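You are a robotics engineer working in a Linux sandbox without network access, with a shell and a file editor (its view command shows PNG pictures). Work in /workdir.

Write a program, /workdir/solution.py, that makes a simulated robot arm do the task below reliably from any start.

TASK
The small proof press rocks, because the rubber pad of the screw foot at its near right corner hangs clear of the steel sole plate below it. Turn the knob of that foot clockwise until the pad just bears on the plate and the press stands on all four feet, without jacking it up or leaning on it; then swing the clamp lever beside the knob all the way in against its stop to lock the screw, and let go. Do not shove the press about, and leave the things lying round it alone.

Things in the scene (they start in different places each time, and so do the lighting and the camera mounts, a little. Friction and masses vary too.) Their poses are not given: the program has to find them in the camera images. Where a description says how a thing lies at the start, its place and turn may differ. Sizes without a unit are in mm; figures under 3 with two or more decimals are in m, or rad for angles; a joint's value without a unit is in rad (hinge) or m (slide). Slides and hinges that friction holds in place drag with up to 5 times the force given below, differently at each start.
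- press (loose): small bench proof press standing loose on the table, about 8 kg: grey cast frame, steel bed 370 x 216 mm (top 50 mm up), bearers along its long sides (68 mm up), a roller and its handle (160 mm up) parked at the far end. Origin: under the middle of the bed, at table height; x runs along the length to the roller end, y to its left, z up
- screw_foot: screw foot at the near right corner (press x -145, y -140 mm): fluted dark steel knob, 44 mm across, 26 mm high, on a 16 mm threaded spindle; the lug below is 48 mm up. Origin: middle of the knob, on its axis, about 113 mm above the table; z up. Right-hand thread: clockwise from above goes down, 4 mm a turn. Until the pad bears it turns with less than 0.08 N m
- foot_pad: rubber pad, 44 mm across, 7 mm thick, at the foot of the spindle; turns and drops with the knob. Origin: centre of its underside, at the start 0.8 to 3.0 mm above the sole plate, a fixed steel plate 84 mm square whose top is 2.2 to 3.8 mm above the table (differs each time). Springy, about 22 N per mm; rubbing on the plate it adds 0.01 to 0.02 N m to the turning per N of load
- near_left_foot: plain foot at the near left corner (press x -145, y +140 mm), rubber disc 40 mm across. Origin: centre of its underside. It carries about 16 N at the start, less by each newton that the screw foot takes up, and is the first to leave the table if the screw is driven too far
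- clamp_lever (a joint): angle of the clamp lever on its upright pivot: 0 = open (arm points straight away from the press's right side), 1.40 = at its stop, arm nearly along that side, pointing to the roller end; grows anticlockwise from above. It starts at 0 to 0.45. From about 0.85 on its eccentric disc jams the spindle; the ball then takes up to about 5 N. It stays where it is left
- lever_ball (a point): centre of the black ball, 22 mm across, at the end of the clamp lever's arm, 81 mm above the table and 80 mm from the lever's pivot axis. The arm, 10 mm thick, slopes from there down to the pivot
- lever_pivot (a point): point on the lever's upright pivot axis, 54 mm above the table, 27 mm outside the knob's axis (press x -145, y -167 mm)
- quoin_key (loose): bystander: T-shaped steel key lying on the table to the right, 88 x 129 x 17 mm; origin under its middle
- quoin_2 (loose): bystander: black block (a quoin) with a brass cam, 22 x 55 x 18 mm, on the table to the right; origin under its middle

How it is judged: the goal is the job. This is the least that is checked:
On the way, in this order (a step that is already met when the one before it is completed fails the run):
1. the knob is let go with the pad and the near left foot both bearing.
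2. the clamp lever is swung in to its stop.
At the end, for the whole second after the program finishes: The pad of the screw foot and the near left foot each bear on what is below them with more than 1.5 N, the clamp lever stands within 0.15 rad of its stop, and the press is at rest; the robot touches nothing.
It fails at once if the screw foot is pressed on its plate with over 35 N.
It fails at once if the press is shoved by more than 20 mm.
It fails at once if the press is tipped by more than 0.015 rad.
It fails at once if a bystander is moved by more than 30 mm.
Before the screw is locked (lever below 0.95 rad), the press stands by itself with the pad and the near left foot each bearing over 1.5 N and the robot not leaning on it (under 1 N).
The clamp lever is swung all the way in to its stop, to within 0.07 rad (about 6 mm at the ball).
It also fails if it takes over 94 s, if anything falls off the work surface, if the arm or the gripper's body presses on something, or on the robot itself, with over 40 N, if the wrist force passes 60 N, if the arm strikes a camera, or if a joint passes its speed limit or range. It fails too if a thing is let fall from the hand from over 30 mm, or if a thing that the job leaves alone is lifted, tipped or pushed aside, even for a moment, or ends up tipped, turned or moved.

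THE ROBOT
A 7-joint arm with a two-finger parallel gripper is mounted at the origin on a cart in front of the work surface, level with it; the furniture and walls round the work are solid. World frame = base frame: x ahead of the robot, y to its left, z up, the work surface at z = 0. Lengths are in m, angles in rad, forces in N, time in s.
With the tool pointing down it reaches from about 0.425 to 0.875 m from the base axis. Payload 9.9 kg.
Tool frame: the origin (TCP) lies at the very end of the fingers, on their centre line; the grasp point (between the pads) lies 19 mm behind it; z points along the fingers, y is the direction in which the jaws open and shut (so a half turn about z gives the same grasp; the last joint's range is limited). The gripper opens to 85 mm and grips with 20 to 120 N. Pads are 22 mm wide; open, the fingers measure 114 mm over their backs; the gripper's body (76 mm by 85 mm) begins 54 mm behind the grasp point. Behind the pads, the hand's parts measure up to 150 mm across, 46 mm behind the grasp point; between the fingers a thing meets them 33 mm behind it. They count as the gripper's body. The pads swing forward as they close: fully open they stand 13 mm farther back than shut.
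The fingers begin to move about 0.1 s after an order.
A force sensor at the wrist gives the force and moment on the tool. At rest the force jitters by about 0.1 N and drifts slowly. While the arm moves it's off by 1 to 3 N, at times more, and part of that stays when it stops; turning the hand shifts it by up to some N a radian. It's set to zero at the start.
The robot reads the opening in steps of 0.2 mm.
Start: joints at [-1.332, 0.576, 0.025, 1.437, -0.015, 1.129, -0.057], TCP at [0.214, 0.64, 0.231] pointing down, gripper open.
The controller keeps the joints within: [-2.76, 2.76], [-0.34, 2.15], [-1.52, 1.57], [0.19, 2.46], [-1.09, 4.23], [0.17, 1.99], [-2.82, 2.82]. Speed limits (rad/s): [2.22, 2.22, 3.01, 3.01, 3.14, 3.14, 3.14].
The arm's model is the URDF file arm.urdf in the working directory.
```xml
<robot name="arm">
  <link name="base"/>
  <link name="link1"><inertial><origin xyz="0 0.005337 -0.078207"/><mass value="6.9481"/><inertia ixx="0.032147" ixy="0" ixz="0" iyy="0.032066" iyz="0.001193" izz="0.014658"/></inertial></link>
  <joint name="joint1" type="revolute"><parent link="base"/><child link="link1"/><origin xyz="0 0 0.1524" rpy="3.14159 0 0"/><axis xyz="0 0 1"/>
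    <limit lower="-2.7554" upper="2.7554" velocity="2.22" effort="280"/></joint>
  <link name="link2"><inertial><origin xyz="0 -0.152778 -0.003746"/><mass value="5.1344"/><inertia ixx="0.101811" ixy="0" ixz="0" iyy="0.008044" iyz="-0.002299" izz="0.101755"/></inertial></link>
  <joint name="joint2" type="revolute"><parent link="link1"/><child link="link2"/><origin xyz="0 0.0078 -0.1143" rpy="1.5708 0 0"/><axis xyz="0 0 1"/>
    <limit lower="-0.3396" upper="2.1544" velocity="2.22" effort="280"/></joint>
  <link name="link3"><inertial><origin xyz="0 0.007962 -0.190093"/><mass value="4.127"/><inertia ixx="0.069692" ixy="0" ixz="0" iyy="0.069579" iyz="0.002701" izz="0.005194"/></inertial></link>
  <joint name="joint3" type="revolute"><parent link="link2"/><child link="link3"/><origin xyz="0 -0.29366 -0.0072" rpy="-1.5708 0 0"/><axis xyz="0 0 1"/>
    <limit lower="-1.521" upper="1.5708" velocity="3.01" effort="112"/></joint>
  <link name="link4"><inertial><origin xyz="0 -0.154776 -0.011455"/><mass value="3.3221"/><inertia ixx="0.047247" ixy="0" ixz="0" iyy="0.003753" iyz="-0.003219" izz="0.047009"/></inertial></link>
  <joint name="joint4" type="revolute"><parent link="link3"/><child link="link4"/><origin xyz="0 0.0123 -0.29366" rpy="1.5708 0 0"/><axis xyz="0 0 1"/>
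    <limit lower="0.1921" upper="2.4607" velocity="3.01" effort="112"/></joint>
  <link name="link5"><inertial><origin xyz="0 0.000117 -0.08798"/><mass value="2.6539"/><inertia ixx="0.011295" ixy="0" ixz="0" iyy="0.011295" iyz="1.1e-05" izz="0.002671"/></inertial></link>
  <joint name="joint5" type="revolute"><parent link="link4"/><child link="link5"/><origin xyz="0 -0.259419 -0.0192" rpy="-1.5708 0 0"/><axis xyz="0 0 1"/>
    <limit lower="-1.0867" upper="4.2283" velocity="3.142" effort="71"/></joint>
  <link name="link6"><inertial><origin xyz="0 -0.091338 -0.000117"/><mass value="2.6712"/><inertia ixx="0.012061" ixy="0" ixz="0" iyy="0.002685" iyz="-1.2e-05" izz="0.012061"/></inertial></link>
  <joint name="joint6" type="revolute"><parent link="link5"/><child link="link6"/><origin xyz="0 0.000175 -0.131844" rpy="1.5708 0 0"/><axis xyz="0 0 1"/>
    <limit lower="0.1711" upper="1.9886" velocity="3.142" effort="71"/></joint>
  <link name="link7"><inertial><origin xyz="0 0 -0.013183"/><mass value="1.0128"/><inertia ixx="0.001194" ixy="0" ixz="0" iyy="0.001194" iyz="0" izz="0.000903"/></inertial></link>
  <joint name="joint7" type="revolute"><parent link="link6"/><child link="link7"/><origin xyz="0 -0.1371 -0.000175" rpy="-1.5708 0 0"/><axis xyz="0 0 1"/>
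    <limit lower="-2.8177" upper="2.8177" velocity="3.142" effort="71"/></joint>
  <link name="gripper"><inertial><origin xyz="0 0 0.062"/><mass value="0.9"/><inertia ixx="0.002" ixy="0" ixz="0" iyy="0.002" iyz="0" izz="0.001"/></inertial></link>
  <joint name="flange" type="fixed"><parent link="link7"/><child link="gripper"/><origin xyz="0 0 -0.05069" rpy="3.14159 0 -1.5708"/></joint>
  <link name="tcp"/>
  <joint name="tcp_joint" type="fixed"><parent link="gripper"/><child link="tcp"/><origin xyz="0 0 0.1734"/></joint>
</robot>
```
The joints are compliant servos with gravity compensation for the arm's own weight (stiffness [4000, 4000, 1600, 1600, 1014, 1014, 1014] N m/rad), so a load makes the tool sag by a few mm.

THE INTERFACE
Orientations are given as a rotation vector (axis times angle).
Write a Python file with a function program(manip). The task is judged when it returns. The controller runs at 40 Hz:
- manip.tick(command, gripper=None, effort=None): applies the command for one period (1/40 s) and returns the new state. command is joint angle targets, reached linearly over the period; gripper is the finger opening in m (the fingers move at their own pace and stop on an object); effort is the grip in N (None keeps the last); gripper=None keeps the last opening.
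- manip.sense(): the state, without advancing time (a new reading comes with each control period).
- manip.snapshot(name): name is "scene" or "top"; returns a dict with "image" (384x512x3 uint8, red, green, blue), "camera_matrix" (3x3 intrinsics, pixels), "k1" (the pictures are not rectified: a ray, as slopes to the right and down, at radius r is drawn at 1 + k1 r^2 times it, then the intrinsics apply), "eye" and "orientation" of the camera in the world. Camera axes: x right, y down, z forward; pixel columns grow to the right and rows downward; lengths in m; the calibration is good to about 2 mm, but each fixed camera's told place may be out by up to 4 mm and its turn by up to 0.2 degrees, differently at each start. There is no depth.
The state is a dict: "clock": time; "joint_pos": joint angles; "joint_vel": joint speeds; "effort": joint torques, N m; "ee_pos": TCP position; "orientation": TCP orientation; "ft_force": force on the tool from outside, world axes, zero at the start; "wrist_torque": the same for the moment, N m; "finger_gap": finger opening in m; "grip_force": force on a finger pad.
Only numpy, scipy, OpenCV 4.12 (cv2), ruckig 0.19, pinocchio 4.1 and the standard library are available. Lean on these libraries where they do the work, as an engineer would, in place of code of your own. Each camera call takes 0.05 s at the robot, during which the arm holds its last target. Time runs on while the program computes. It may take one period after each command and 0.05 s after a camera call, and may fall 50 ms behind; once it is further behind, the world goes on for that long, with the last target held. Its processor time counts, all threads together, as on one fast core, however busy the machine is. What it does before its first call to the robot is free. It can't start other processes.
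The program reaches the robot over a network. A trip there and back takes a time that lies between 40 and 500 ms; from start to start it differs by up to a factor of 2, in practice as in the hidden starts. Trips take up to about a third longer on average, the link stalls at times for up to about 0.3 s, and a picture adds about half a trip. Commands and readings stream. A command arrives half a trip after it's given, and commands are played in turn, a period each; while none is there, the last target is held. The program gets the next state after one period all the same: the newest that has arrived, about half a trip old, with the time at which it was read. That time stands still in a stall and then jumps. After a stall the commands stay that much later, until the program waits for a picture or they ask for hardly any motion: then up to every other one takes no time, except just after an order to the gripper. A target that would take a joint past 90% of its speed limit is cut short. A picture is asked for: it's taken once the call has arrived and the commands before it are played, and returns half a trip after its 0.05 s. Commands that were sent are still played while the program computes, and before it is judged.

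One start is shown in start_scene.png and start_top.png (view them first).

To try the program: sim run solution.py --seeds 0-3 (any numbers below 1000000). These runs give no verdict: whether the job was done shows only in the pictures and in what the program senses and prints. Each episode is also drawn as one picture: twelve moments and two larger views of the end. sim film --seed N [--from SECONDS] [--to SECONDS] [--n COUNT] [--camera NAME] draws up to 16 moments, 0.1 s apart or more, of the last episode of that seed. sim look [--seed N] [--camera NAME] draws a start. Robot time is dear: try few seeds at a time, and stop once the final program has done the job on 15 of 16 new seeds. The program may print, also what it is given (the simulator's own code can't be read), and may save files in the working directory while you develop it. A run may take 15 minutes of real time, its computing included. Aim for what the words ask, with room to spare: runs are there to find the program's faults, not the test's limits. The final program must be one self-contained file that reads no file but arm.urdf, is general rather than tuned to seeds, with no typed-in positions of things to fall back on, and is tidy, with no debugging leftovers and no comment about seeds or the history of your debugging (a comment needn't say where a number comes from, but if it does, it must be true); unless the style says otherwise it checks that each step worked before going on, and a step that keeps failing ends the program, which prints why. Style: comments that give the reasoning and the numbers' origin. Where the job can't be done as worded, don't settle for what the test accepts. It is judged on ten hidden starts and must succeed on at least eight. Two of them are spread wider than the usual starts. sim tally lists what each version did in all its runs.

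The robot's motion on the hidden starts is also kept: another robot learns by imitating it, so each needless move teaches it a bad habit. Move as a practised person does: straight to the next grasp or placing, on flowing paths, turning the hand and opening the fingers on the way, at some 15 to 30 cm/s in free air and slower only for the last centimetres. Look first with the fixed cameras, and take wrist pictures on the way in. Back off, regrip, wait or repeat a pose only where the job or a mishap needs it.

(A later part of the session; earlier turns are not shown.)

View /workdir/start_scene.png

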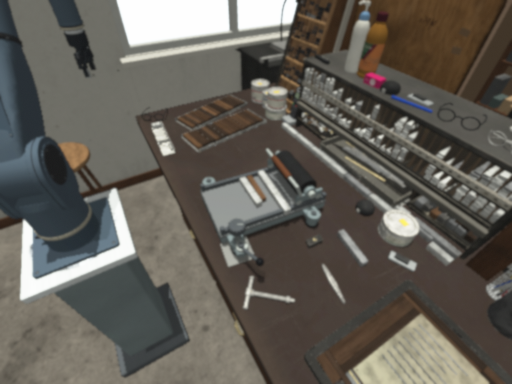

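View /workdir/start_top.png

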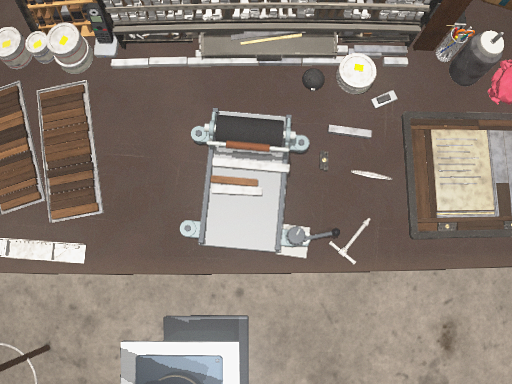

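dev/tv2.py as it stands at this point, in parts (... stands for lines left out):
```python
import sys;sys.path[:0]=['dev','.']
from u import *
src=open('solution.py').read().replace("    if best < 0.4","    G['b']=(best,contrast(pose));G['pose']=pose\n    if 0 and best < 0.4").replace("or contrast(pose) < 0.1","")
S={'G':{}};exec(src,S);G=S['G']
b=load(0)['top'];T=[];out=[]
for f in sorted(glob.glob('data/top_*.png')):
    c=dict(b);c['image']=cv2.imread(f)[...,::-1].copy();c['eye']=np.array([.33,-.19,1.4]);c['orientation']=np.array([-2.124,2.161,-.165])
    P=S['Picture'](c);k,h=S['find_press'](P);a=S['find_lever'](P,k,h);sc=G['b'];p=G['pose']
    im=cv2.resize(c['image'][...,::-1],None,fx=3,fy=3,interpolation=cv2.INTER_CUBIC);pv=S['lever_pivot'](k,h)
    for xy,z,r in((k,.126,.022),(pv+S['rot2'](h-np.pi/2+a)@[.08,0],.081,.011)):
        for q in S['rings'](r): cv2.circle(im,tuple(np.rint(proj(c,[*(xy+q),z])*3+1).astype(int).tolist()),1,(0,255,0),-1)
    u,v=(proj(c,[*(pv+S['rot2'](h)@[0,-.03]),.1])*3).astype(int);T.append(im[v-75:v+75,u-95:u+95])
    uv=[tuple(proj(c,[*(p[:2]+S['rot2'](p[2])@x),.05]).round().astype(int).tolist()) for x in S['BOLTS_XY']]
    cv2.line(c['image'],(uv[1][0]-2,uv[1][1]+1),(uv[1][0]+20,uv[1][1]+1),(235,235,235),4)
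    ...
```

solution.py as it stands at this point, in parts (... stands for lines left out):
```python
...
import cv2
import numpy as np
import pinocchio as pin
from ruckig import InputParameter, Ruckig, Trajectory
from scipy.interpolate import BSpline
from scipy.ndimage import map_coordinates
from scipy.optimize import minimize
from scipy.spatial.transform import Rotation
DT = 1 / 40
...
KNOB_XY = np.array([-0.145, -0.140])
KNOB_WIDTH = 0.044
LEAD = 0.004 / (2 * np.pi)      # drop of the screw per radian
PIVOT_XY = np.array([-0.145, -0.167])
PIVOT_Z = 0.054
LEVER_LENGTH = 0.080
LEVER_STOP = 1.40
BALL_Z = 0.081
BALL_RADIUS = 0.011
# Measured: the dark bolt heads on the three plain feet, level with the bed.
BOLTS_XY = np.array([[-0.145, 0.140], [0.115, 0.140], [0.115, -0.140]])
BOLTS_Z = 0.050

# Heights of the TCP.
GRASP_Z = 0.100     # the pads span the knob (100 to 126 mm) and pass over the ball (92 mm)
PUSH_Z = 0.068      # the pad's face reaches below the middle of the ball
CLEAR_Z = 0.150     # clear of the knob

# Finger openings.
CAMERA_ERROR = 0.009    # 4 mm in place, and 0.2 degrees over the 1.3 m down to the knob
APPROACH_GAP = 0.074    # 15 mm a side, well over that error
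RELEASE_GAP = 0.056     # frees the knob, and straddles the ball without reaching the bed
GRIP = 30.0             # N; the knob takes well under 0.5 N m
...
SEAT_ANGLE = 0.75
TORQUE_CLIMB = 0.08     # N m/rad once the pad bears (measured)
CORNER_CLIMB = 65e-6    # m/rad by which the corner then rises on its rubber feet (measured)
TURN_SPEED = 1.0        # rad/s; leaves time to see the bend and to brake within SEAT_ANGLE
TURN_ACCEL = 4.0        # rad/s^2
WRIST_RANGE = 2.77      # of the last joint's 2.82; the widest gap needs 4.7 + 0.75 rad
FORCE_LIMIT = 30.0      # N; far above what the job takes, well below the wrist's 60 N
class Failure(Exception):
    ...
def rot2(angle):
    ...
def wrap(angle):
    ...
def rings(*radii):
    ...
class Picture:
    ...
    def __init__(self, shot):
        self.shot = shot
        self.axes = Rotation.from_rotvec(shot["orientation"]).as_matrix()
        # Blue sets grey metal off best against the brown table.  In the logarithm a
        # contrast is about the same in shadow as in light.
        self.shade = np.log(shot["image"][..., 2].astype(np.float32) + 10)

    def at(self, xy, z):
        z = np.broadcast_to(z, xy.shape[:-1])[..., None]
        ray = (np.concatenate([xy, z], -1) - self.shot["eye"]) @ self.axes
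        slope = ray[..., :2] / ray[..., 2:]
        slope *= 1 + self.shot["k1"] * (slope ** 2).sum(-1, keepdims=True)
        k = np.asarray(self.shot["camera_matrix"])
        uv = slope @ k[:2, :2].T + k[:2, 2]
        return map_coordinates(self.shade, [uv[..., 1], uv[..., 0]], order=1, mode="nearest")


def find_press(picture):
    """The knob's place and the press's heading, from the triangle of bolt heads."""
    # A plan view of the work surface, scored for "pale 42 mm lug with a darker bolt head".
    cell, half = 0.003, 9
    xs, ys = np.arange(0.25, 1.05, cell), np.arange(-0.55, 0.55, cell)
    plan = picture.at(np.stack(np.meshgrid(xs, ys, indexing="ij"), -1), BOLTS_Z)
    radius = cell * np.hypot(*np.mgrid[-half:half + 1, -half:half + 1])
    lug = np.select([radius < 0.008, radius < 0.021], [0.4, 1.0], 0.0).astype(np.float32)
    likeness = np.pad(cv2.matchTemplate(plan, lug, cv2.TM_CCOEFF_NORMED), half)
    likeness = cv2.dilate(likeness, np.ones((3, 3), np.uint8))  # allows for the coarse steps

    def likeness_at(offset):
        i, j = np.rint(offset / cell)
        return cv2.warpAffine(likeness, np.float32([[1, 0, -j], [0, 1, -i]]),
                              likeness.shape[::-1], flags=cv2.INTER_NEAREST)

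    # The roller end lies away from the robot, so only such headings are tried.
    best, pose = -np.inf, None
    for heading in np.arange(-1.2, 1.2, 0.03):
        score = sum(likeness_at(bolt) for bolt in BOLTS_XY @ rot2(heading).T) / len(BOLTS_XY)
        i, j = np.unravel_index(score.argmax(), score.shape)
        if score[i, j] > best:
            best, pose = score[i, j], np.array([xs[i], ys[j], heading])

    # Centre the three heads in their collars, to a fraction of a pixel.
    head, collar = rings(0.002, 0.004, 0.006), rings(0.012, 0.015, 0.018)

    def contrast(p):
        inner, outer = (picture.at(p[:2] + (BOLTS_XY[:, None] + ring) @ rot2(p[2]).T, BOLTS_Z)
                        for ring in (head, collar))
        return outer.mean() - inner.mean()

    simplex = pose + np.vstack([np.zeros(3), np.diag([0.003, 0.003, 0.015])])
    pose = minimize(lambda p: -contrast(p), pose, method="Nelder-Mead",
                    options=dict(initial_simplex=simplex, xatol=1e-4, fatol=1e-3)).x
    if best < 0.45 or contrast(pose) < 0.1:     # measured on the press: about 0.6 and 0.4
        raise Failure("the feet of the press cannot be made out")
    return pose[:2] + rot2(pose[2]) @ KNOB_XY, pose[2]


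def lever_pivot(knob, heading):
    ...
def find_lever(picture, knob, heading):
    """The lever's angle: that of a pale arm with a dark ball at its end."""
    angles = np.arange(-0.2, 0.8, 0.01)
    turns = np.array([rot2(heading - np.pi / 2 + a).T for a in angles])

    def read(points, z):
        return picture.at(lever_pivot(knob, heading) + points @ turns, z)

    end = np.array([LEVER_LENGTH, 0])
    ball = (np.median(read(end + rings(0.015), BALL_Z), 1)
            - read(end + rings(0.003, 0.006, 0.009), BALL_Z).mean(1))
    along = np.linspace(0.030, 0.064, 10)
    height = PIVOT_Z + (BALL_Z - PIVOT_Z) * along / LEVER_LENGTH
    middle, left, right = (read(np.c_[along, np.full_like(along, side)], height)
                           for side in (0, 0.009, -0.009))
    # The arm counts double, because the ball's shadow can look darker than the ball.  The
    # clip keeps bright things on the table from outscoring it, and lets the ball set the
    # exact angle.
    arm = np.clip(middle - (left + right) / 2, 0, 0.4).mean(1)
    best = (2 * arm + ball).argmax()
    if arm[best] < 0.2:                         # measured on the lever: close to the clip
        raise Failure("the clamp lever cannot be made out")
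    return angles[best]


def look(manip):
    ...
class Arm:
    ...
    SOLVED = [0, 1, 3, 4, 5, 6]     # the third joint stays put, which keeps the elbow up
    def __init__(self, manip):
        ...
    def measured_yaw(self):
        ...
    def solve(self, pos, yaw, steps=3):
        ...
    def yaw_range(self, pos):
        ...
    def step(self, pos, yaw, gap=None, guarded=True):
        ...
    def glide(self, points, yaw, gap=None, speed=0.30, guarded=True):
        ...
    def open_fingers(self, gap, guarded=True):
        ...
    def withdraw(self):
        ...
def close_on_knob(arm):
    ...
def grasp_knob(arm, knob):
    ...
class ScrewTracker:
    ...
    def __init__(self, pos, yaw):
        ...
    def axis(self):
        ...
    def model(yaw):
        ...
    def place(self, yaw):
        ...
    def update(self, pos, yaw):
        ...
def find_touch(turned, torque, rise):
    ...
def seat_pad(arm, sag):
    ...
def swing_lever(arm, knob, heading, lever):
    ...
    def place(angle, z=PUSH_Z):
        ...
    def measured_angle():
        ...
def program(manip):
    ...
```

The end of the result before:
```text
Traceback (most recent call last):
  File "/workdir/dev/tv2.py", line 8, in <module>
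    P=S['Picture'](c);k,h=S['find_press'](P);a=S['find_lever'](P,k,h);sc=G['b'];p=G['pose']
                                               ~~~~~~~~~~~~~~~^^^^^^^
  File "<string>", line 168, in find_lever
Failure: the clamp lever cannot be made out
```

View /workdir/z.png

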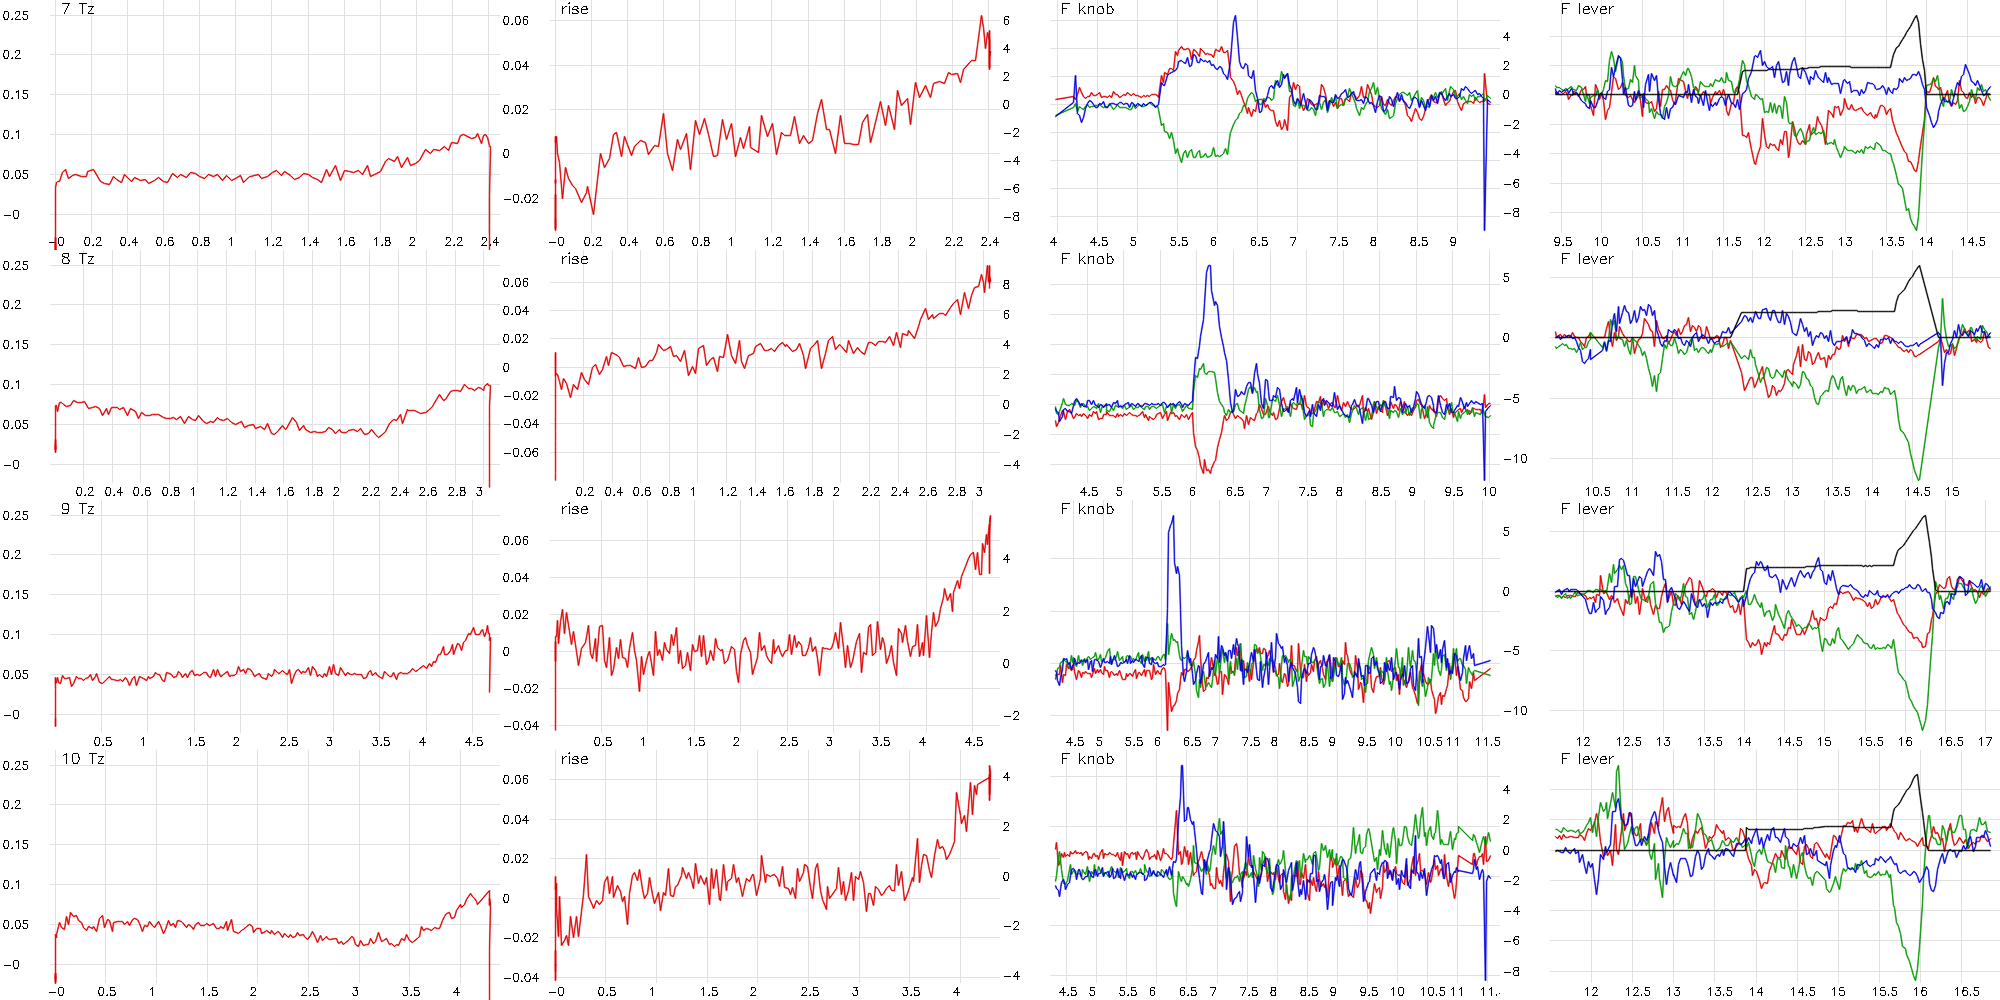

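```bash
cd /workdir; sed -i "s/^S={'G':{}}/src=src.replace('if arm[best] < 0.2:','G[\"arm\"]=arm[best];G[\"ball\"]=ball[best]\\\\n    if 0:')\nS={'G':{}}/; s/;p=G\['pose'\]/;p=G['pose']\n    if G['arm']<.33 or G['b'][0]<.55: print(f,G)/" dev/tv2.py; python3 dev/tv2.py && cp z.png z3.png
```

View /workdir/z3.png

```text
data/top_234.png {'b': (np.float32(0.53666466), np.float32(0.3564043)), 'pose': array([0.54188558, 0.03454541, 0.05698548]), 'arm': np.float32(0.4), 'ball': np.float32(0.209939)}
data/top_258.png {'b': (np.float32(0.623039), np.float32(0.46770048)), 'pose': array([ 0.61925755, -0.11367957, -0.5707536 ]), 'arm': np.float32(0.15608673), 'ball': np.float32(0.20339727)}
kx ky head lever best con | hidden: best con dk dh | absent: best con
[ 0.37 -0.32 -0.65 -0.04  0.54  0.2   0.53  0.1   0.44  0.    0.44 -0.16]
[ 0.48 -0.19 -0.04  0.3   0.63  0.38  0.63  0.25  1.44  0.    0.48  0.04]
[ 0.6  -0.08  0.42  0.58  0.7   0.55  0.69  0.38  3.38  0.02  0.55  0.4 ]
[2.4 2.4 2.4 2.5 2.5 3.  3.3 3.4]
```

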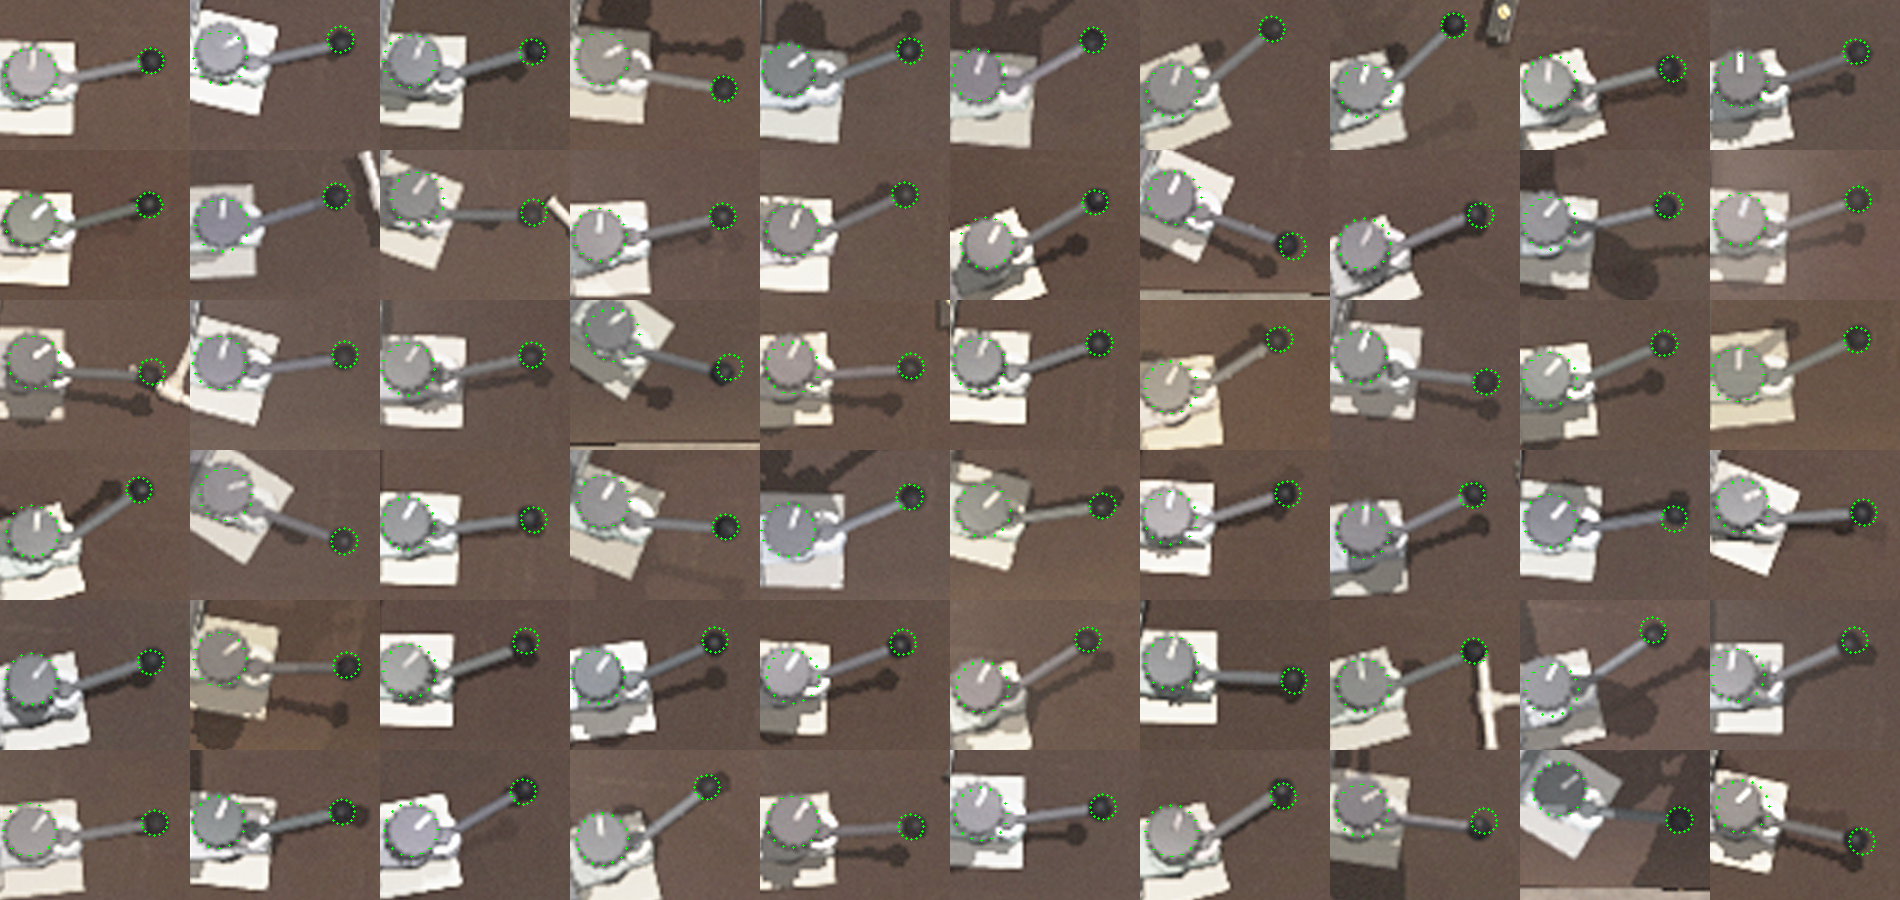

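```bash
cd /workdir; python3 - <<'E'
s=open('solution.py').read()
def rep(a,b):
    global s
    assert s.count(a)==1,a
    s=s.replace(a,b)
def between(a,b,new):
    global s
    i=s.index(a);j=s.index(b,i);s=s[:i]+new+s[j:]
between('        # Blue sets grey','        z = np.broadcast_to','''        # In the logarithm a contrast is about the same in shadow as in light.  Blue sets
        # grey metal off best against the brown table; blue over red tells anything grey or
        # black from the table and from shadows on it.
        red, _, blue = np.log(shot["image"].astype(np.float32) + 10).transpose(2, 0, 1)
        self.layers = {"pale": blue, "grey": blue - red}

    def at(self, xy, z, layer="pale"):
''')
rep('''        return map_coordinates(self.shade, [uv[..., 1], uv[..., 0]], order=1, mode="nearest")''','''        return map_coordinates(self.layers[layer], [uv[..., 1], uv[..., 0]], order=1,
                               mode="nearest")''')
between('    def likeness_at','    # Centre the three','''    margin = round(0.21 / cell)     # room for the farthest foot
    likeness, paleness = np.pad(likeness, margin), np.pad(cv2.blur(plan, (11, 11)), margin, "edge")

    def around(chart, point, heading):
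        """The chart's value at a point of the press, for every place of its origin."""
        i, j = margin + np.rint(rot2(heading) @ point / cell).astype(int)
        return chart[i:i + len(xs), j:j + len(ys)]

    # Clutter can mimic three lugs, so the bed must also be paler than the roller and the
    # table on either side.  Only headings with the roller away from the robot are tried.
    best, pose = -np.inf, None
    for heading in np.arange(-1.2, 1.2, 0.03):
        feet = np.mean([around(likeness, bolt, heading) for bolt in BOLTS_XY], 0)
        dark = np.max([around(paleness, point, heading) for point in DARK_XY], 0)
        score = feet + 0.5 * np.minimum(around(paleness, BED_XY, heading) - dark, 0.5)
        i, j = np.unravel_index(score.argmax(), score.shape)
        if score[i, j] > best:
            best, pose = score[i, j], np.array([xs[i], ys[j], heading])

''')
rep('''BOLTS_Z = 0.050
''','''BOLTS_Z = 0.050
# Measured: a bare patch of the bed; the roller, and the table between the feet on each side.
BED_XY = np.array([-0.110, 0.0])
DARK_XY = np.array([[0.140, 0.0], [-0.020, 0.145], [-0.020, -0.145]])
''')
rep('''    if best < 0.45 or contrast(pose) < 0.1:     # measured on the press: about 0.6 and 0.4''','''    if best < 0.65 or contrast(pose) < 0.07:    # measured on the press: about 0.9 and 0.4''')
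between('''    """The lever's angle''','def look','''    """The lever's angle: that of a grey arm with a black ball at its end."""
    angles = np.arange(-0.2, 0.8, 0.01)
    turns = np.array([rot2(heading - np.pi / 2 + a).T for a in angles])
    along = np.linspace(0.030, 0.064, 10)
    height = PIVOT_Z + (BALL_Z - PIVOT_Z) * along / LEVER_LENGTH
    end = np.array([LEVER_LENGTH, 0])

    def read(points, z, layer):
        return picture.at(lever_pivot(knob, heading) + points @ turns, z, layer)

    def arm(layer):
        middle, left, right = (read(np.c_[along, np.full_like(along, side)], height, layer)
                               for side in (0, 0.009, -0.009))
        # The clip keeps bright things on the table from outscoring the arm.
        return np.clip(middle - (left + right) / 2, 0, 0.6).mean(1)

    def ball(layer):
        return (read(end + rings(0.003, 0.006, 0.009), BALL_Z, layer).mean(1)
                - np.median(read(end + rings(0.015), BALL_Z, layer), 1))

    # Greyness counts double, because shadows fool it least.
    score = 2 * (arm("grey") + ball("grey")) + arm("pale") - ball("pale")
    if score.max() < 0.6:                       # measured on the lever: about 1.6
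        raise Failure("the clamp lever cannot be made out")
    return angles[score.argmax()]


''')
open('solution.py','w').write(s)
t=open('dev/tv2.py').read().split('\n')
t[2]='''src=open('solution.py').read().replace("if best < 0.65 or","G['b']=(best,contrast(pose));G['pose']=pose\\n    if 0 and").replace("if score.max() < 0.6:","G['l']=(score.max(),score[abs(angles-angles[score.argmax()])>.15].max())\\n    if 0:")'''
del t[3]
t='\n'.join(l for l in t if "G['arm']<" not in l).replace("*G['b']])","*G['b'],*G['l'],G['l'][0]-G['l'][1]])")
open('dev/tv2.py','w').write(t)
E
python3 dev/tv2.py && cp z.png z4.png
```

View /workdir/z4.png

```text
kx ky head lever best con | hidden: best con dk dh | absent: best con
[ 0.37 -0.32 -0.65  0.01  0.79  0.2   0.78  0.1   0.44  0.    0.61 -0.07
  1.25  0.2   0.84]
[ 0.48 -0.19 -0.04  0.29  0.88  0.38  0.88  0.25  1.44  0.    0.66  0.17
  1.75  0.38  1.33]
[ 0.6  -0.08  0.42  0.58  0.95  0.55  0.94  0.38  3.38  0.02  0.74  0.43
  2.05  0.72  1.63]
[2.4 2.4 2.4 2.5 2.5 3.  3.3 3.4]
```

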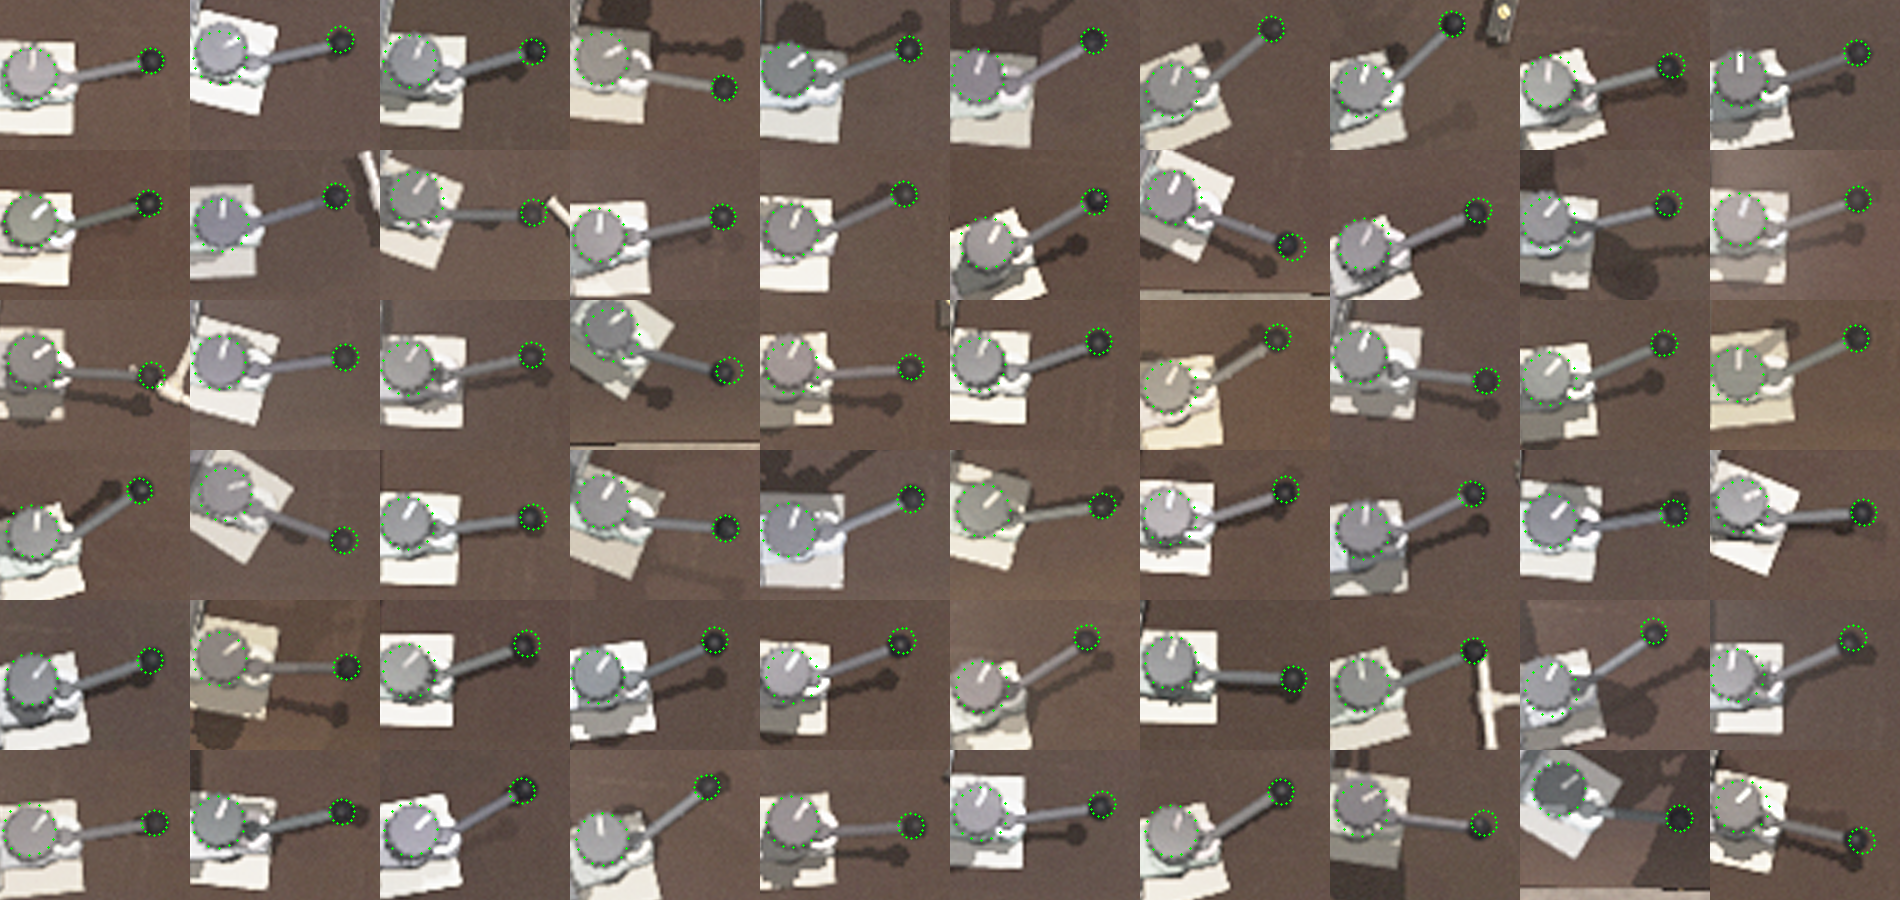

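```bash
cd /workdir; echo "print('margin',np.sort(o[:,4]-o[:,10])[:6].round(2))" >> dev/tv2.py; python3 dev/tv2.py | tail -1
sed -i 's/if score.max() < 0.6:                       # measured on the lever: about 1.6/if score.max() < 0.8:                       # measured on the lever: about 1.7/' solution.py; cat solution.py; awk 'length>99' solution.py
```

```text
margin [0.11 0.11 0.11 0.13 0.14 0.14]
"""Level a proof press with its screw foot, then lock the screw with the clamp lever.

1. The top camera gives the pose of the press and the angle of the lever.
2. The fingers close on the knob.  The camera can be some 9 mm out, so the hand gives way
   to the knob, which also finds the screw's axis to well under a millimetre.
3. The knob is turned in one stroke.  The torque and the height of the press's corner are
   level until the pad touches and then climb; the stroke ends a set angle past that bend.
4. One finger pushes the ball round the lever's pivot until the stop is felt.

Lengths are in m and angles in rad.  "Press frame" figures come from the task description;
"measured" ones come from camera pictures and trial runs.
"""
import cv2
import numpy as np
import pinocchio as pin
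from ruckig import InputParameter, Ruckig, Trajectory
from scipy.interpolate import BSpline
from scipy.ndimage import map_coordinates
from scipy.optimize import minimize
from scipy.spatial.transform import Rotation

DT = 1 / 40

# Press frame.
KNOB_XY = np.array([-0.145, -0.140])
KNOB_WIDTH = 0.044
LEAD = 0.004 / (2 * np.pi)      # drop of the screw per radian
PIVOT_XY = np.array([-0.145, -0.167])
PIVOT_Z = 0.054
LEVER_LENGTH = 0.080
LEVER_STOP = 1.40
BALL_Z = 0.081
BALL_RADIUS = 0.011
# Measured: the dark bolt heads on the three plain feet, level with the bed.
BOLTS_XY = np.array([[-0.145, 0.140], [0.115, 0.140], [0.115, -0.140]])
BOLTS_Z = 0.050
# Measured: a bare patch of the bed; the roller, and the table between the feet on each side.
BED_XY = np.array([-0.110, 0.0])
DARK_XY = np.array([[0.140, 0.0], [-0.020, 0.145], [-0.020, -0.145]])

# Heights of the TCP.
GRASP_Z = 0.100     # the pads span the knob (100 to 126 mm) and pass over the ball (92 mm)
PUSH_Z = 0.068      # the pad's face reaches below the middle of the ball
CLEAR_Z = 0.150     # clear of the knob

# Finger openings.
CAMERA_ERROR = 0.009    # 4 mm in place, and 0.2 degrees over the 1.3 m down to the knob
APPROACH_GAP = 0.074    # 15 mm a side, well over that error
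RELEASE_GAP = 0.056     # frees the knob, and straddles the ball without reaching the bed
GRIP = 30.0             # N; the knob takes well under 0.5 N m

# The load is shared evenly when the pad has 8 of the near left foot's 16 N.  At 22 N/mm
# that is 0.57 rad past first touch; measured, the foot lifts only 1.5 to 1.6 rad past
# it, which puts the middle a little farther on.
SEAT_ANGLE = 0.75
TORQUE_CLIMB = 0.08     # N m/rad once the pad bears (measured)
CORNER_CLIMB = 65e-6    # m/rad by which the corner then rises on its rubber feet (measured)
TURN_SPEED = 1.0        # rad/s; leaves time to see the bend and to brake within SEAT_ANGLE
TURN_ACCEL = 4.0        # rad/s^2
WRIST_RANGE = 2.77      # of the last joint's 2.82; the widest gap needs 4.7 + 0.75 rad
FORCE_LIMIT = 30.0      # N; far above what the job takes, well below the wrist's 60 N


class Failure(Exception):
    """A step did not work; the message says why."""


def rot2(angle):
    c, s = np.cos(angle), np.sin(angle)
    return np.array([[c, -s], [s, c]])


def wrap(angle):
    return (angle + np.pi) % (2 * np.pi) - np.pi


# ---------------------------------------------------------------- seeing

def rings(*radii):
    """Points on circles about the origin."""
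    a = np.linspace(0, 2 * np.pi, 16, endpoint=False)
    return np.vstack([r * np.c_[np.cos(a), np.sin(a)] for r in radii])


class Picture:
    """A camera picture that is read at world points."""

    def __init__(self, shot):
        self.shot = shot
        self.axes = Rotation.from_rotvec(shot["orientation"]).as_matrix()
        # In the logarithm a contrast is about the same in shadow as in light.  Blue sets
        # grey metal off best against the brown table; blue over red tells anything grey or
        # black from the table and from shadows on it.
        red, _, blue = np.log(shot["image"].astype(np.float32) + 10).transpose(2, 0, 1)
        self.layers = {"pale": blue, "grey": blue - red}

    def at(self, xy, z, layer="pale"):
        z = np.broadcast_to(z, xy.shape[:-1])[..., None]
        ray = (np.concatenate([xy, z], -1) - self.shot["eye"]) @ self.axes
        slope = ray[..., :2] / ray[..., 2:]
        slope *= 1 + self.shot["k1"] * (slope ** 2).sum(-1, keepdims=True)
        k = np.asarray(self.shot["camera_matrix"])
        uv = slope @ k[:2, :2].T + k[:2, 2]
        return map_coordinates(self.layers[layer], [uv[..., 1], uv[..., 0]], order=1,
                               mode="nearest")


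def find_press(picture):
    """The knob's place and the press's heading, from the triangle of bolt heads."""
    # A plan view of the work surface, scored for "pale 42 mm lug with a darker bolt head".
    cell, half = 0.003, 9
    xs, ys = np.arange(0.25, 1.05, cell), np.arange(-0.55, 0.55, cell)
    plan = picture.at(np.stack(np.meshgrid(xs, ys, indexing="ij"), -1), BOLTS_Z)
    radius = cell * np.hypot(*np.mgrid[-half:half + 1, -half:half + 1])
    lug = np.select([radius < 0.008, radius < 0.021], [0.4, 1.0], 0.0).astype(np.float32)
    likeness = np.pad(cv2.matchTemplate(plan, lug, cv2.TM_CCOEFF_NORMED), half)
    likeness = cv2.dilate(likeness, np.ones((3, 3), np.uint8))  # allows for the coarse steps

    margin = round(0.21 / cell)     # room for the farthest foot
    likeness, paleness = np.pad(likeness, margin), np.pad(cv2.blur(plan, (11, 11)), margin, "edge")

    def around(chart, point, heading):
        """The chart's value at a point of the press, for every place of its origin."""
        i, j = margin + np.rint(rot2(heading) @ point / cell).astype(int)
        return chart[i:i + len(xs), j:j + len(ys)]

    # Clutter can mimic three lugs, so the bed must also be paler than the roller and the
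    # table on either side.  Only headings with the roller away from the robot are tried.
    best, pose = -np.inf, None
    for heading in np.arange(-1.2, 1.2, 0.03):
        feet = np.mean([around(likeness, bolt, heading) for bolt in BOLTS_XY], 0)
        dark = np.max([around(paleness, point, heading) for point in DARK_XY], 0)
        score = feet + 0.5 * np.minimum(around(paleness, BED_XY, heading) - dark, 0.5)
        i, j = np.unravel_index(score.argmax(), score.shape)
        if score[i, j] > best:
            best, pose = score[i, j], np.array([xs[i], ys[j], heading])

    # Centre the three heads in their collars, to a fraction of a pixel.
    head, collar = rings(0.002, 0.004, 0.006), rings(0.012, 0.015, 0.018)

    def contrast(p):
        inner, outer = (picture.at(p[:2] + (BOLTS_XY[:, None] + ring) @ rot2(p[2]).T, BOLTS_Z)
                        for ring in (head, collar))
        return outer.mean() - inner.mean()

    simplex = pose + np.vstack([np.zeros(3), np.diag([0.003, 0.003, 0.015])])
    pose = minimize(lambda p: -contrast(p), pose, method="Nelder-Mead",
                    options=dict(initial_simplex=simplex, xatol=1e-4, fatol=1e-3)).x
    if best < 0.65 or contrast(pose) < 0.07:    # measured on the press: about 0.9 and 0.4
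        raise Failure("the feet of the press cannot be made out")
    return pose[:2] + rot2(pose[2]) @ KNOB_XY, pose[2]


def lever_pivot(knob, heading):
    return knob + rot2(heading) @ (PIVOT_XY - KNOB_XY)


def find_lever(picture, knob, heading):
    """The lever's angle: that of a grey arm with a black ball at its end."""
    angles = np.arange(-0.2, 0.8, 0.01)
    turns = np.array([rot2(heading - np.pi / 2 + a).T for a in angles])
    along = np.linspace(0.030, 0.064, 10)
    height = PIVOT_Z + (BALL_Z - PIVOT_Z) * along / LEVER_LENGTH
    end = np.array([LEVER_LENGTH, 0])

    def read(points, z, layer):
        return picture.at(lever_pivot(knob, heading) + points @ turns, z, layer)

    def arm(layer):
        middle, left, right = (read(np.c_[along, np.full_like(along, side)], height, layer)
                               for side in (0, 0.009, -0.009))
        # The clip keeps bright things on the table from outscoring the arm.
        return np.clip(middle - (left + right) / 2, 0, 0.6).mean(1)

    def ball(layer):
        return (read(end + rings(0.003, 0.006, 0.009), BALL_Z, layer).mean(1)
                - np.median(read(end + rings(0.015), BALL_Z, layer), 1))

    # Greyness counts double, because shadows fool it least.
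    score = 2 * (arm("grey") + ball("grey")) + arm("pale") - ball("pale")
    if score.max() < 0.8:                       # measured on the lever: about 1.7
        raise Failure("the clamp lever cannot be made out")
    return angles[score.argmax()]


def look(manip):
    """Knob, heading and lever angle from the top camera; a poor picture is taken again."""
    for tries_left in (2, 1, 0):
        picture = Picture(manip.snapshot("top"))
        try:
            knob, heading = find_press(picture)
            return knob, heading, find_lever(picture, knob, heading)
        except Failure:
            if not tries_left:
                raise


# ---------------------------------------------------------------- moving

class Arm:
    """Commands the place and yaw of a hand that points straight down."""

    SOLVED = [0, 1, 3, 4, 5, 6]     # the third joint stays put, which keeps the elbow up

    def __init__(self, manip):
        self.model = pin.buildModelFromUrdf("arm.urdf")
        self.data = self.model.createData()
        self.tcp = self.model.getFrameId("tcp")
        self.manip = manip
        self.state = manip.sense()
        self.q = np.array(self.state["joint_pos"])
        self.pos = np.array(self.state["ee_pos"])
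        self.yaw = 0.0
        self.yaw = self.measured_yaw()
        self.fresh = True       # False while a stalled link repeats an old reading
        self.overloads = 0

    def measured_yaw(self):
        """Yaw in the latest reading, unwrapped to lie near the commanded one."""
        axes = Rotation.from_rotvec(self.state["orientation"]).as_matrix()
        return self.yaw + wrap(np.arctan2(axes[1, 0], axes[0, 0]) - self.yaw)

    def solve(self, pos, yaw, steps=3):
        """Joint angles for a pose, by Newton steps from the present command."""
        q, goal = self.q.copy(), pin.rpy.rpyToMatrix(np.pi, 0, yaw)
        for _ in range(steps):
            jacobian = pin.computeFrameJacobian(self.model, self.data, q, self.tcp,
                                                pin.LOCAL_WORLD_ALIGNED)
            now = pin.updateFramePlacement(self.model, self.data, self.tcp)
            error = np.r_[pos - now.translation, pin.log3(goal @ now.rotation.T)]
            change = np.linalg.solve(jacobian[:, self.SOLVED], error)
            q[self.SOLVED] += change / max(1, abs(change).max() / 0.3)
        return q

    def yaw_range(self, pos):
        """Lowest and highest yaw that the last joint allows at a place."""
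        swing = np.arctan2(pos[1], pos[0]) - np.arctan2(self.pos[1], self.pos[0])
        middle = self.yaw + swing - self.solve(pos, self.yaw + swing, steps=20)[6]
        return middle - WRIST_RANGE, middle + WRIST_RANGE

    def step(self, pos, yaw, gap=None, guarded=True):
        """Command one control period and return the latest reading."""
        q = self.solve(pos, yaw)
        if np.any(q < self.model.lowerPositionLimit) or np.any(q > self.model.upperPositionLimit):
            raise Failure(f"the hand cannot reach {np.round(pos, 3)}")
        self.q, self.pos, self.yaw = q, np.array(pos), yaw
        state = self.manip.tick(q, gap, None if gap is None else GRIP)
        self.state, self.fresh = state, state["clock"] > self.state["clock"]
        # A stall of the link jerks the arm and spikes the force for a reading or two; only
        # a force that lasts is a collision.
        force = np.linalg.norm(state["ft_force"])
        if self.fresh:
            self.overloads = self.overloads + 1 if force > FORCE_LIMIT else 0
        if guarded and self.overloads >= 3:
            raise Failure(f"the hand met an unexpected force of {force:.0f} N")
        return state

    def glide(self, points, yaw, gap=None, speed=0.30, guarded=True):
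        """One smooth move that rounds off the given corners and ends at the last."""
        points = np.vstack([self.pos, points])
        degree = min(3, len(points) - 1)
        knots = np.pad(np.linspace(0, 1, len(points) - degree + 1), degree, mode="edge")
        path = BSpline(knots, points, degree)(np.linspace(0, 1, 500))
        length = np.r_[0, np.linalg.norm(np.diff(path, axis=0), axis=1).cumsum()]

        # Distance and yaw are timed together; soft braking makes the last centimetres slow.
        move = InputParameter(2)
        move.current_position, move.target_position = [0, self.yaw], [length[-1], yaw]
        move.max_velocity, move.max_jerk = [speed, 2.0], [4.0, 30.0]
        move.max_acceleration, move.min_acceleration = [0.6, 5.0], [-0.25, -5.0]
        timing = Trajectory(2)
        Ruckig(2).calculate(move, timing)
        for t in np.arange(DT, timing.duration + DT, DT):
            distance, yaw_now = timing.at_time(min(t, timing.duration))[0]
            self.step([np.interp(distance, length, axis) for axis in path.T], yaw_now,
                      gap, guarded)

    def open_fingers(self, gap, guarded=True):
        """Open gently, as the pads swing upward and would otherwise pluck at the knob."""
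        order = self.state["finger_gap"] - 0.001
        for _ in range(round(3.0 / DT)):
            order = min(order + 0.04 * DT, gap)
            state = self.step(self.pos, self.yaw, order, guarded)
            if order == gap and state["finger_gap"] > KNOB_WIDTH + 0.002:
                return
        raise Failure("the fingers do not open")

    def withdraw(self):
        """After a mishap: let go and rise clear of the press."""
        self.open_fingers(APPROACH_GAP, guarded=False)
        self.glide([[*self.pos[:2], max(self.pos[2], CLEAR_Z) + 0.01]], self.yaw, guarded=False)


# ---------------------------------------------------------------- the knob

def close_on_knob(arm):
    """Close the fingers slowly, the hand giving way to whichever one touches first.

    The joints are springs and the fingers are stiff, so the knob pushes the hand off its
    target.  Moving the target after the hand relieves the force; unlike feedback from the
    force sensor, this has no bias and stays stable whatever the network's delay.
    Returns the hand's sag, that is its offset from the target while nothing touches it.
    """
    across = np.r_[rot2(arm.yaw)[:, 1], 0]
    follow = 0.5 * (np.outer(across, across) + np.diag([0, 0, 1]))
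    touch_gap = KNOB_WIDTH + 2 * CAMERA_ERROR   # the widest opening at which one can touch
    gap, sag, held = APPROACH_GAP, None, 0
    for _ in range(round(4.0 / DT)):
        state, target = arm.state, arm.pos
        if sag is not None:
            target = target + follow @ (state["ee_pos"] - sag - target)
        elif max(gap, state["finger_gap"]) < touch_gap + 0.002:
            sag = state["ee_pos"] - target      # by now at rest, and still clear of the knob
        held = held + 1 if state["grip_force"] > 0.7 * GRIP else 0
        if held == 4 and abs(state["finger_gap"] - KNOB_WIDTH) < 0.004:
            return sag
        # The push on the knob grows with closing speed times delay, so the end is slow.
        gap = max(gap - (0.030 if gap > touch_gap else 0.014) * DT, KNOB_WIDTH - 0.010)
        arm.step(target, arm.yaw, gap)
    raise Failure(f"the knob is not in the grip (opening {state['finger_gap'] * 1e3:.0f} mm)")


def grasp_knob(arm, knob):
    """Come down on the knob with the wrist wound fully back, so that one stroke will do."""
    grasp = np.r_[knob, GRASP_Z]
    # The way in stays near the starting height, well over the roller's handle (160 mm).
    back = arm.pos[:2] - knob
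    bend = knob + 0.10 * back / np.linalg.norm(back)
    arm.glide([[*bend, 0.21], [*knob, 0.20], [*knob, CLEAR_Z], [*knob, 0.125], grasp],
              arm.yaw_range(grasp)[1], APPROACH_GAP)
    return close_on_knob(arm)


class ScrewTracker:
    """Kalman filter for the helix on which the knob carries the hand.

    Closing the fingers centres the hand between them but not along the pads, so the hand
    circles the screw's axis: place = axis + (offset turned with the hand), and its height
    falls with the thread.  State: axis x and y, height at zero yaw, offset x and y.
    """

    def __init__(self, pos, yaw):
        self.x = np.r_[pos[:2], pos[2] - LEAD * yaw, 0, 0]
        # What is unknown moves axis and offset by equal and opposite amounts.
        slide = np.r_[-rot2(yaw)[:, 0], 0, 1, 0]
        self.cov = 0.005 ** 2 * np.outer(slide, slide) + 0.0002 ** 2 * np.eye(5)

    @property
    def axis(self):
        return self.x[:2]

    @staticmethod
    def model(yaw):
        return np.c_[np.eye(3), np.vstack([rot2(yaw), [0, 0]])]

    def place(self, yaw):
        return self.model(yaw) @ self.x + [0, 0, LEAD * yaw]

    def update(self, pos, yaw):
        # The hand follows the knob closely but not perfectly: 0.1 mm of doubt in a reading,
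        # and 0.02 mm a period in the state so that early errors are forgotten.
        h = self.model(yaw)
        self.cov += 0.00002 ** 2 * np.eye(5)
        gain = self.cov @ h.T @ np.linalg.inv(h @ self.cov @ h.T + 0.0001 ** 2 * np.eye(3))
        self.x += gain @ (pos - self.place(yaw))
        self.cov -= gain @ h @ self.cov


def find_touch(turned, torque, rise):
    """The angle at which the pad touched, or None while it hangs free.

    Two signs are averaged, each scaled to climb by 1 per radian once the pad bears: the
    torque, which is the less noisy but drifts as the wrist turns, and the corner's rise,
    which comes from the joint angles and does not.  "Level, then a straight climb" is
    fitted to the latest readings for every place of the bend.
    """
    recent = turned > turned[-1] - 2.2
    turned, load = turned[recent], (torque / TORQUE_CLIMB + rise / CORNER_CLIMB)[recent] / 2
    if len(turned) < 20:
        return None
    bends = turned[8:-4]
    climb = np.maximum(turned - bends[:, None], 0)
    climb -= climb.mean(1, keepdims=True)
    spread = (climb ** 2).sum(1) + 1e-12
    slopes = climb @ (load - load.mean()) / spread
    best = (slopes * abs(slopes) * spread).argmax()     # least squares, among rising fits
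    run = turned[-1] - bends[best]
    # About half the usual slope, kept up for long enough to stand clear of the noise.
    if run > 0.25 and slopes[best] > 0.45 and slopes[best] * run > 0.28:
        return bends[best]
    return None


def seat_pad(arm, sag):
    """Turn the knob clockwise until the pad bears; let go and return the screw's axis."""
    readings = []                   # angle turned, torque, rise of the corner
    turned, risen = 0.0, 0.0        # in earlier strokes
    touch = None
    for strokes_left in (1, 0):
        first_yaw, first_z = arm.yaw, arm.state["ee_pos"][2]
        room = first_yaw - arm.yaw_range(arm.pos)[0]
        screw = ScrewTracker(arm.pos + sag, first_yaw)
        stroke, speed = 0.0, 0.0
        while True:
            end = room if touch is None else min(room, touch + SEAT_ANGLE - turned)
            if stroke >= end and speed == 0:
                break
            # Brake so as to stop at the end, but never harder than TURN_ACCEL.
            allowed = np.sqrt(2 * TURN_ACCEL * max(end - stroke - speed * DT / 2, 0))
            speed = np.clip(min(allowed, TURN_SPEED), max(speed - TURN_ACCEL * DT, 0),
                            speed + TURN_ACCEL * DT)
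            stroke += speed * DT
            state = arm.step(screw.place(first_yaw - stroke) - sag, first_yaw - stroke)
            if not arm.fresh:
                continue
            if state["grip_force"] < 0.3 * GRIP:
                raise Failure("the knob slipped from the grip")
            yaw = arm.measured_yaw()
            screw.update(state["ee_pos"], yaw)
            # Only steady turning counts: starts, stops and stalls of the link jolt the torque,
            # and the grip takes the first 0.3 rad to settle (the pad is 1.2 rad off or more).
            steady = abs(state["joint_vel"][6] + TURN_SPEED) < 0.15 * TURN_SPEED
            if steady and first_yaw - yaw > 0.3:
                # The hand sinks with the thread, less whatever the press rises.
                rise = risen + state["ee_pos"][2] - first_z + LEAD * (first_yaw - yaw)
                readings.append((turned + first_yaw - yaw, state["wrist_torque"][2], rise))
                touch = find_touch(*np.transpose(readings))
        if not readings:
            raise Failure("the knob does not turn")
        rises = np.array(readings)[:, 2]
        turned, risen = turned + stroke, rises[-6:].mean()

        # Measured, the corner has risen about 0.1 mm when the near left foot lifts.
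        if risen - np.median(rises) > 0.00013:
            raise Failure("the press is being jacked up")
        arm.open_fingers(RELEASE_GAP)
        if touch is not None and turned - touch > SEAT_ANGLE - 0.2:
            print(f"pad touched after {touch:.2f} rad; turned {turned - touch:.2f} rad more")
            return screw.axis
        if strokes_left:    # the wrist ran out first: wind it back and take hold again
            arm.glide([[*(screw.axis - sag[:2]), GRASP_Z]], arm.yaw + 2.0, APPROACH_GAP)
            sag = close_on_knob(arm)
    raise Failure(f"the pad does not bear after {turned:.1f} rad")


# ---------------------------------------------------------------- the lever

def swing_lever(arm, knob, heading, lever):
    """Push the ball to the stop with the inner face of one finger, then lift away.

    The hand turns with the lever, so the flat pad pushes along the ball's path only and
    the ball is free to slide across it if the pivot is not quite where it is thought to be.
    """
    pivot, zero = lever_pivot(knob, heading), heading - np.pi / 2
    ahead = RELEASE_GAP / 2 - BALL_RADIUS       # of the TCP, from the ball that is pushed

    def place(angle, z=PUSH_Z):
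        return np.r_[pivot + rot2(zero + angle) @ [LEVER_LENGTH, ahead], z]

    def measured_angle():
        x, y = rot2(-zero) @ (arm.state["ee_pos"][:2] - pivot)
        return np.arctan2(y, x) - np.arctan2(ahead, LEVER_LENGTH)

    # Come down 8 mm behind the ball.  Either finger can push: take the nearest yaw, of
    # those half a turn apart, that leaves the wrist room for the whole swing.
    angle, last = lever - 0.10, LEVER_STOP + 0.15
    low, high = arm.yaw_range(place(angle))[0], arm.yaw_range(place(last))[1]
    offsets = zero + np.pi * np.arange(-6, 7)
    offsets = offsets[(offsets + angle > low + 0.1) & (offsets + last < high)]
    offset = offsets[abs(offsets + angle - arm.yaw).argmin()]
    # An arch: straight up until the fingertips are off the knob, straight down at the ball.
    here = arm.pos[:2]
    arm.glide([[*here, 0.125], [*here, 0.170], place(angle, 0.170), place(angle, 0.110),
               place(angle, 0.090), place(angle)], offset + angle, speed=0.20)

    # Swing at 7 cm/s, easing to 8 mm/s for the last millimetres.  The stop shows as a push
    # of 3 N more than the drag of the clamping stretch just before it.
    speed, pushes, drag = 0.0, [], []
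    while True:
        easing = np.sqrt(2 * 2.5 * max(LEVER_STOP - 0.02 - angle, 0))
        speed = min(speed + 4.0 * DT, 0.9, max(easing, 0.1))
        angle += speed * DT
        state = arm.step(place(angle), offset + angle)
        reached = measured_angle()
        pushes.append(-state["ft_force"][:2] @ rot2(zero + reached)[:, 1])
        if reached < LEVER_STOP - 0.04:
            drag = (drag + pushes[-1:])[-12:]
        elif min(pushes[-2:]) > np.median(drag) + 3.0:
            break
        if angle > last:
            raise Failure(f"no stop was felt; the lever is at about {reached:.2f} rad")
    print(f"lever swung from {lever:.2f} rad to its stop, felt at {reached:.2f} rad")

    # Ease off the ball before rising, so that the pad does not drag on it.
    clear = angle - 0.12
    arm.glide([place(clear), place(clear, 0.085), place(clear, CLEAR_Z)], arm.yaw)


def program(manip):
    arm = Arm(manip)
    home, home_yaw = arm.pos, arm.yaw
    try:
        for tries_left in (1, 0):
            knob, heading, lever = look(manip)
            try:
                sag = grasp_knob(arm, knob)
                break
            except Failure as reason:
                if not tries_left:
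                    raise
                # The arm hides the press from the camera, so it goes back for a new look.
                print(f"trying again: {reason}")
                arm.withdraw()
                arm.glide([[*arm.pos[:2], home[2]], home], home_yaw)
        swing_lever(arm, seat_pad(arm, sag), heading, lever)
    except Failure as reason:
        print(f"stopped: {reason}")
        arm.withdraw()
```

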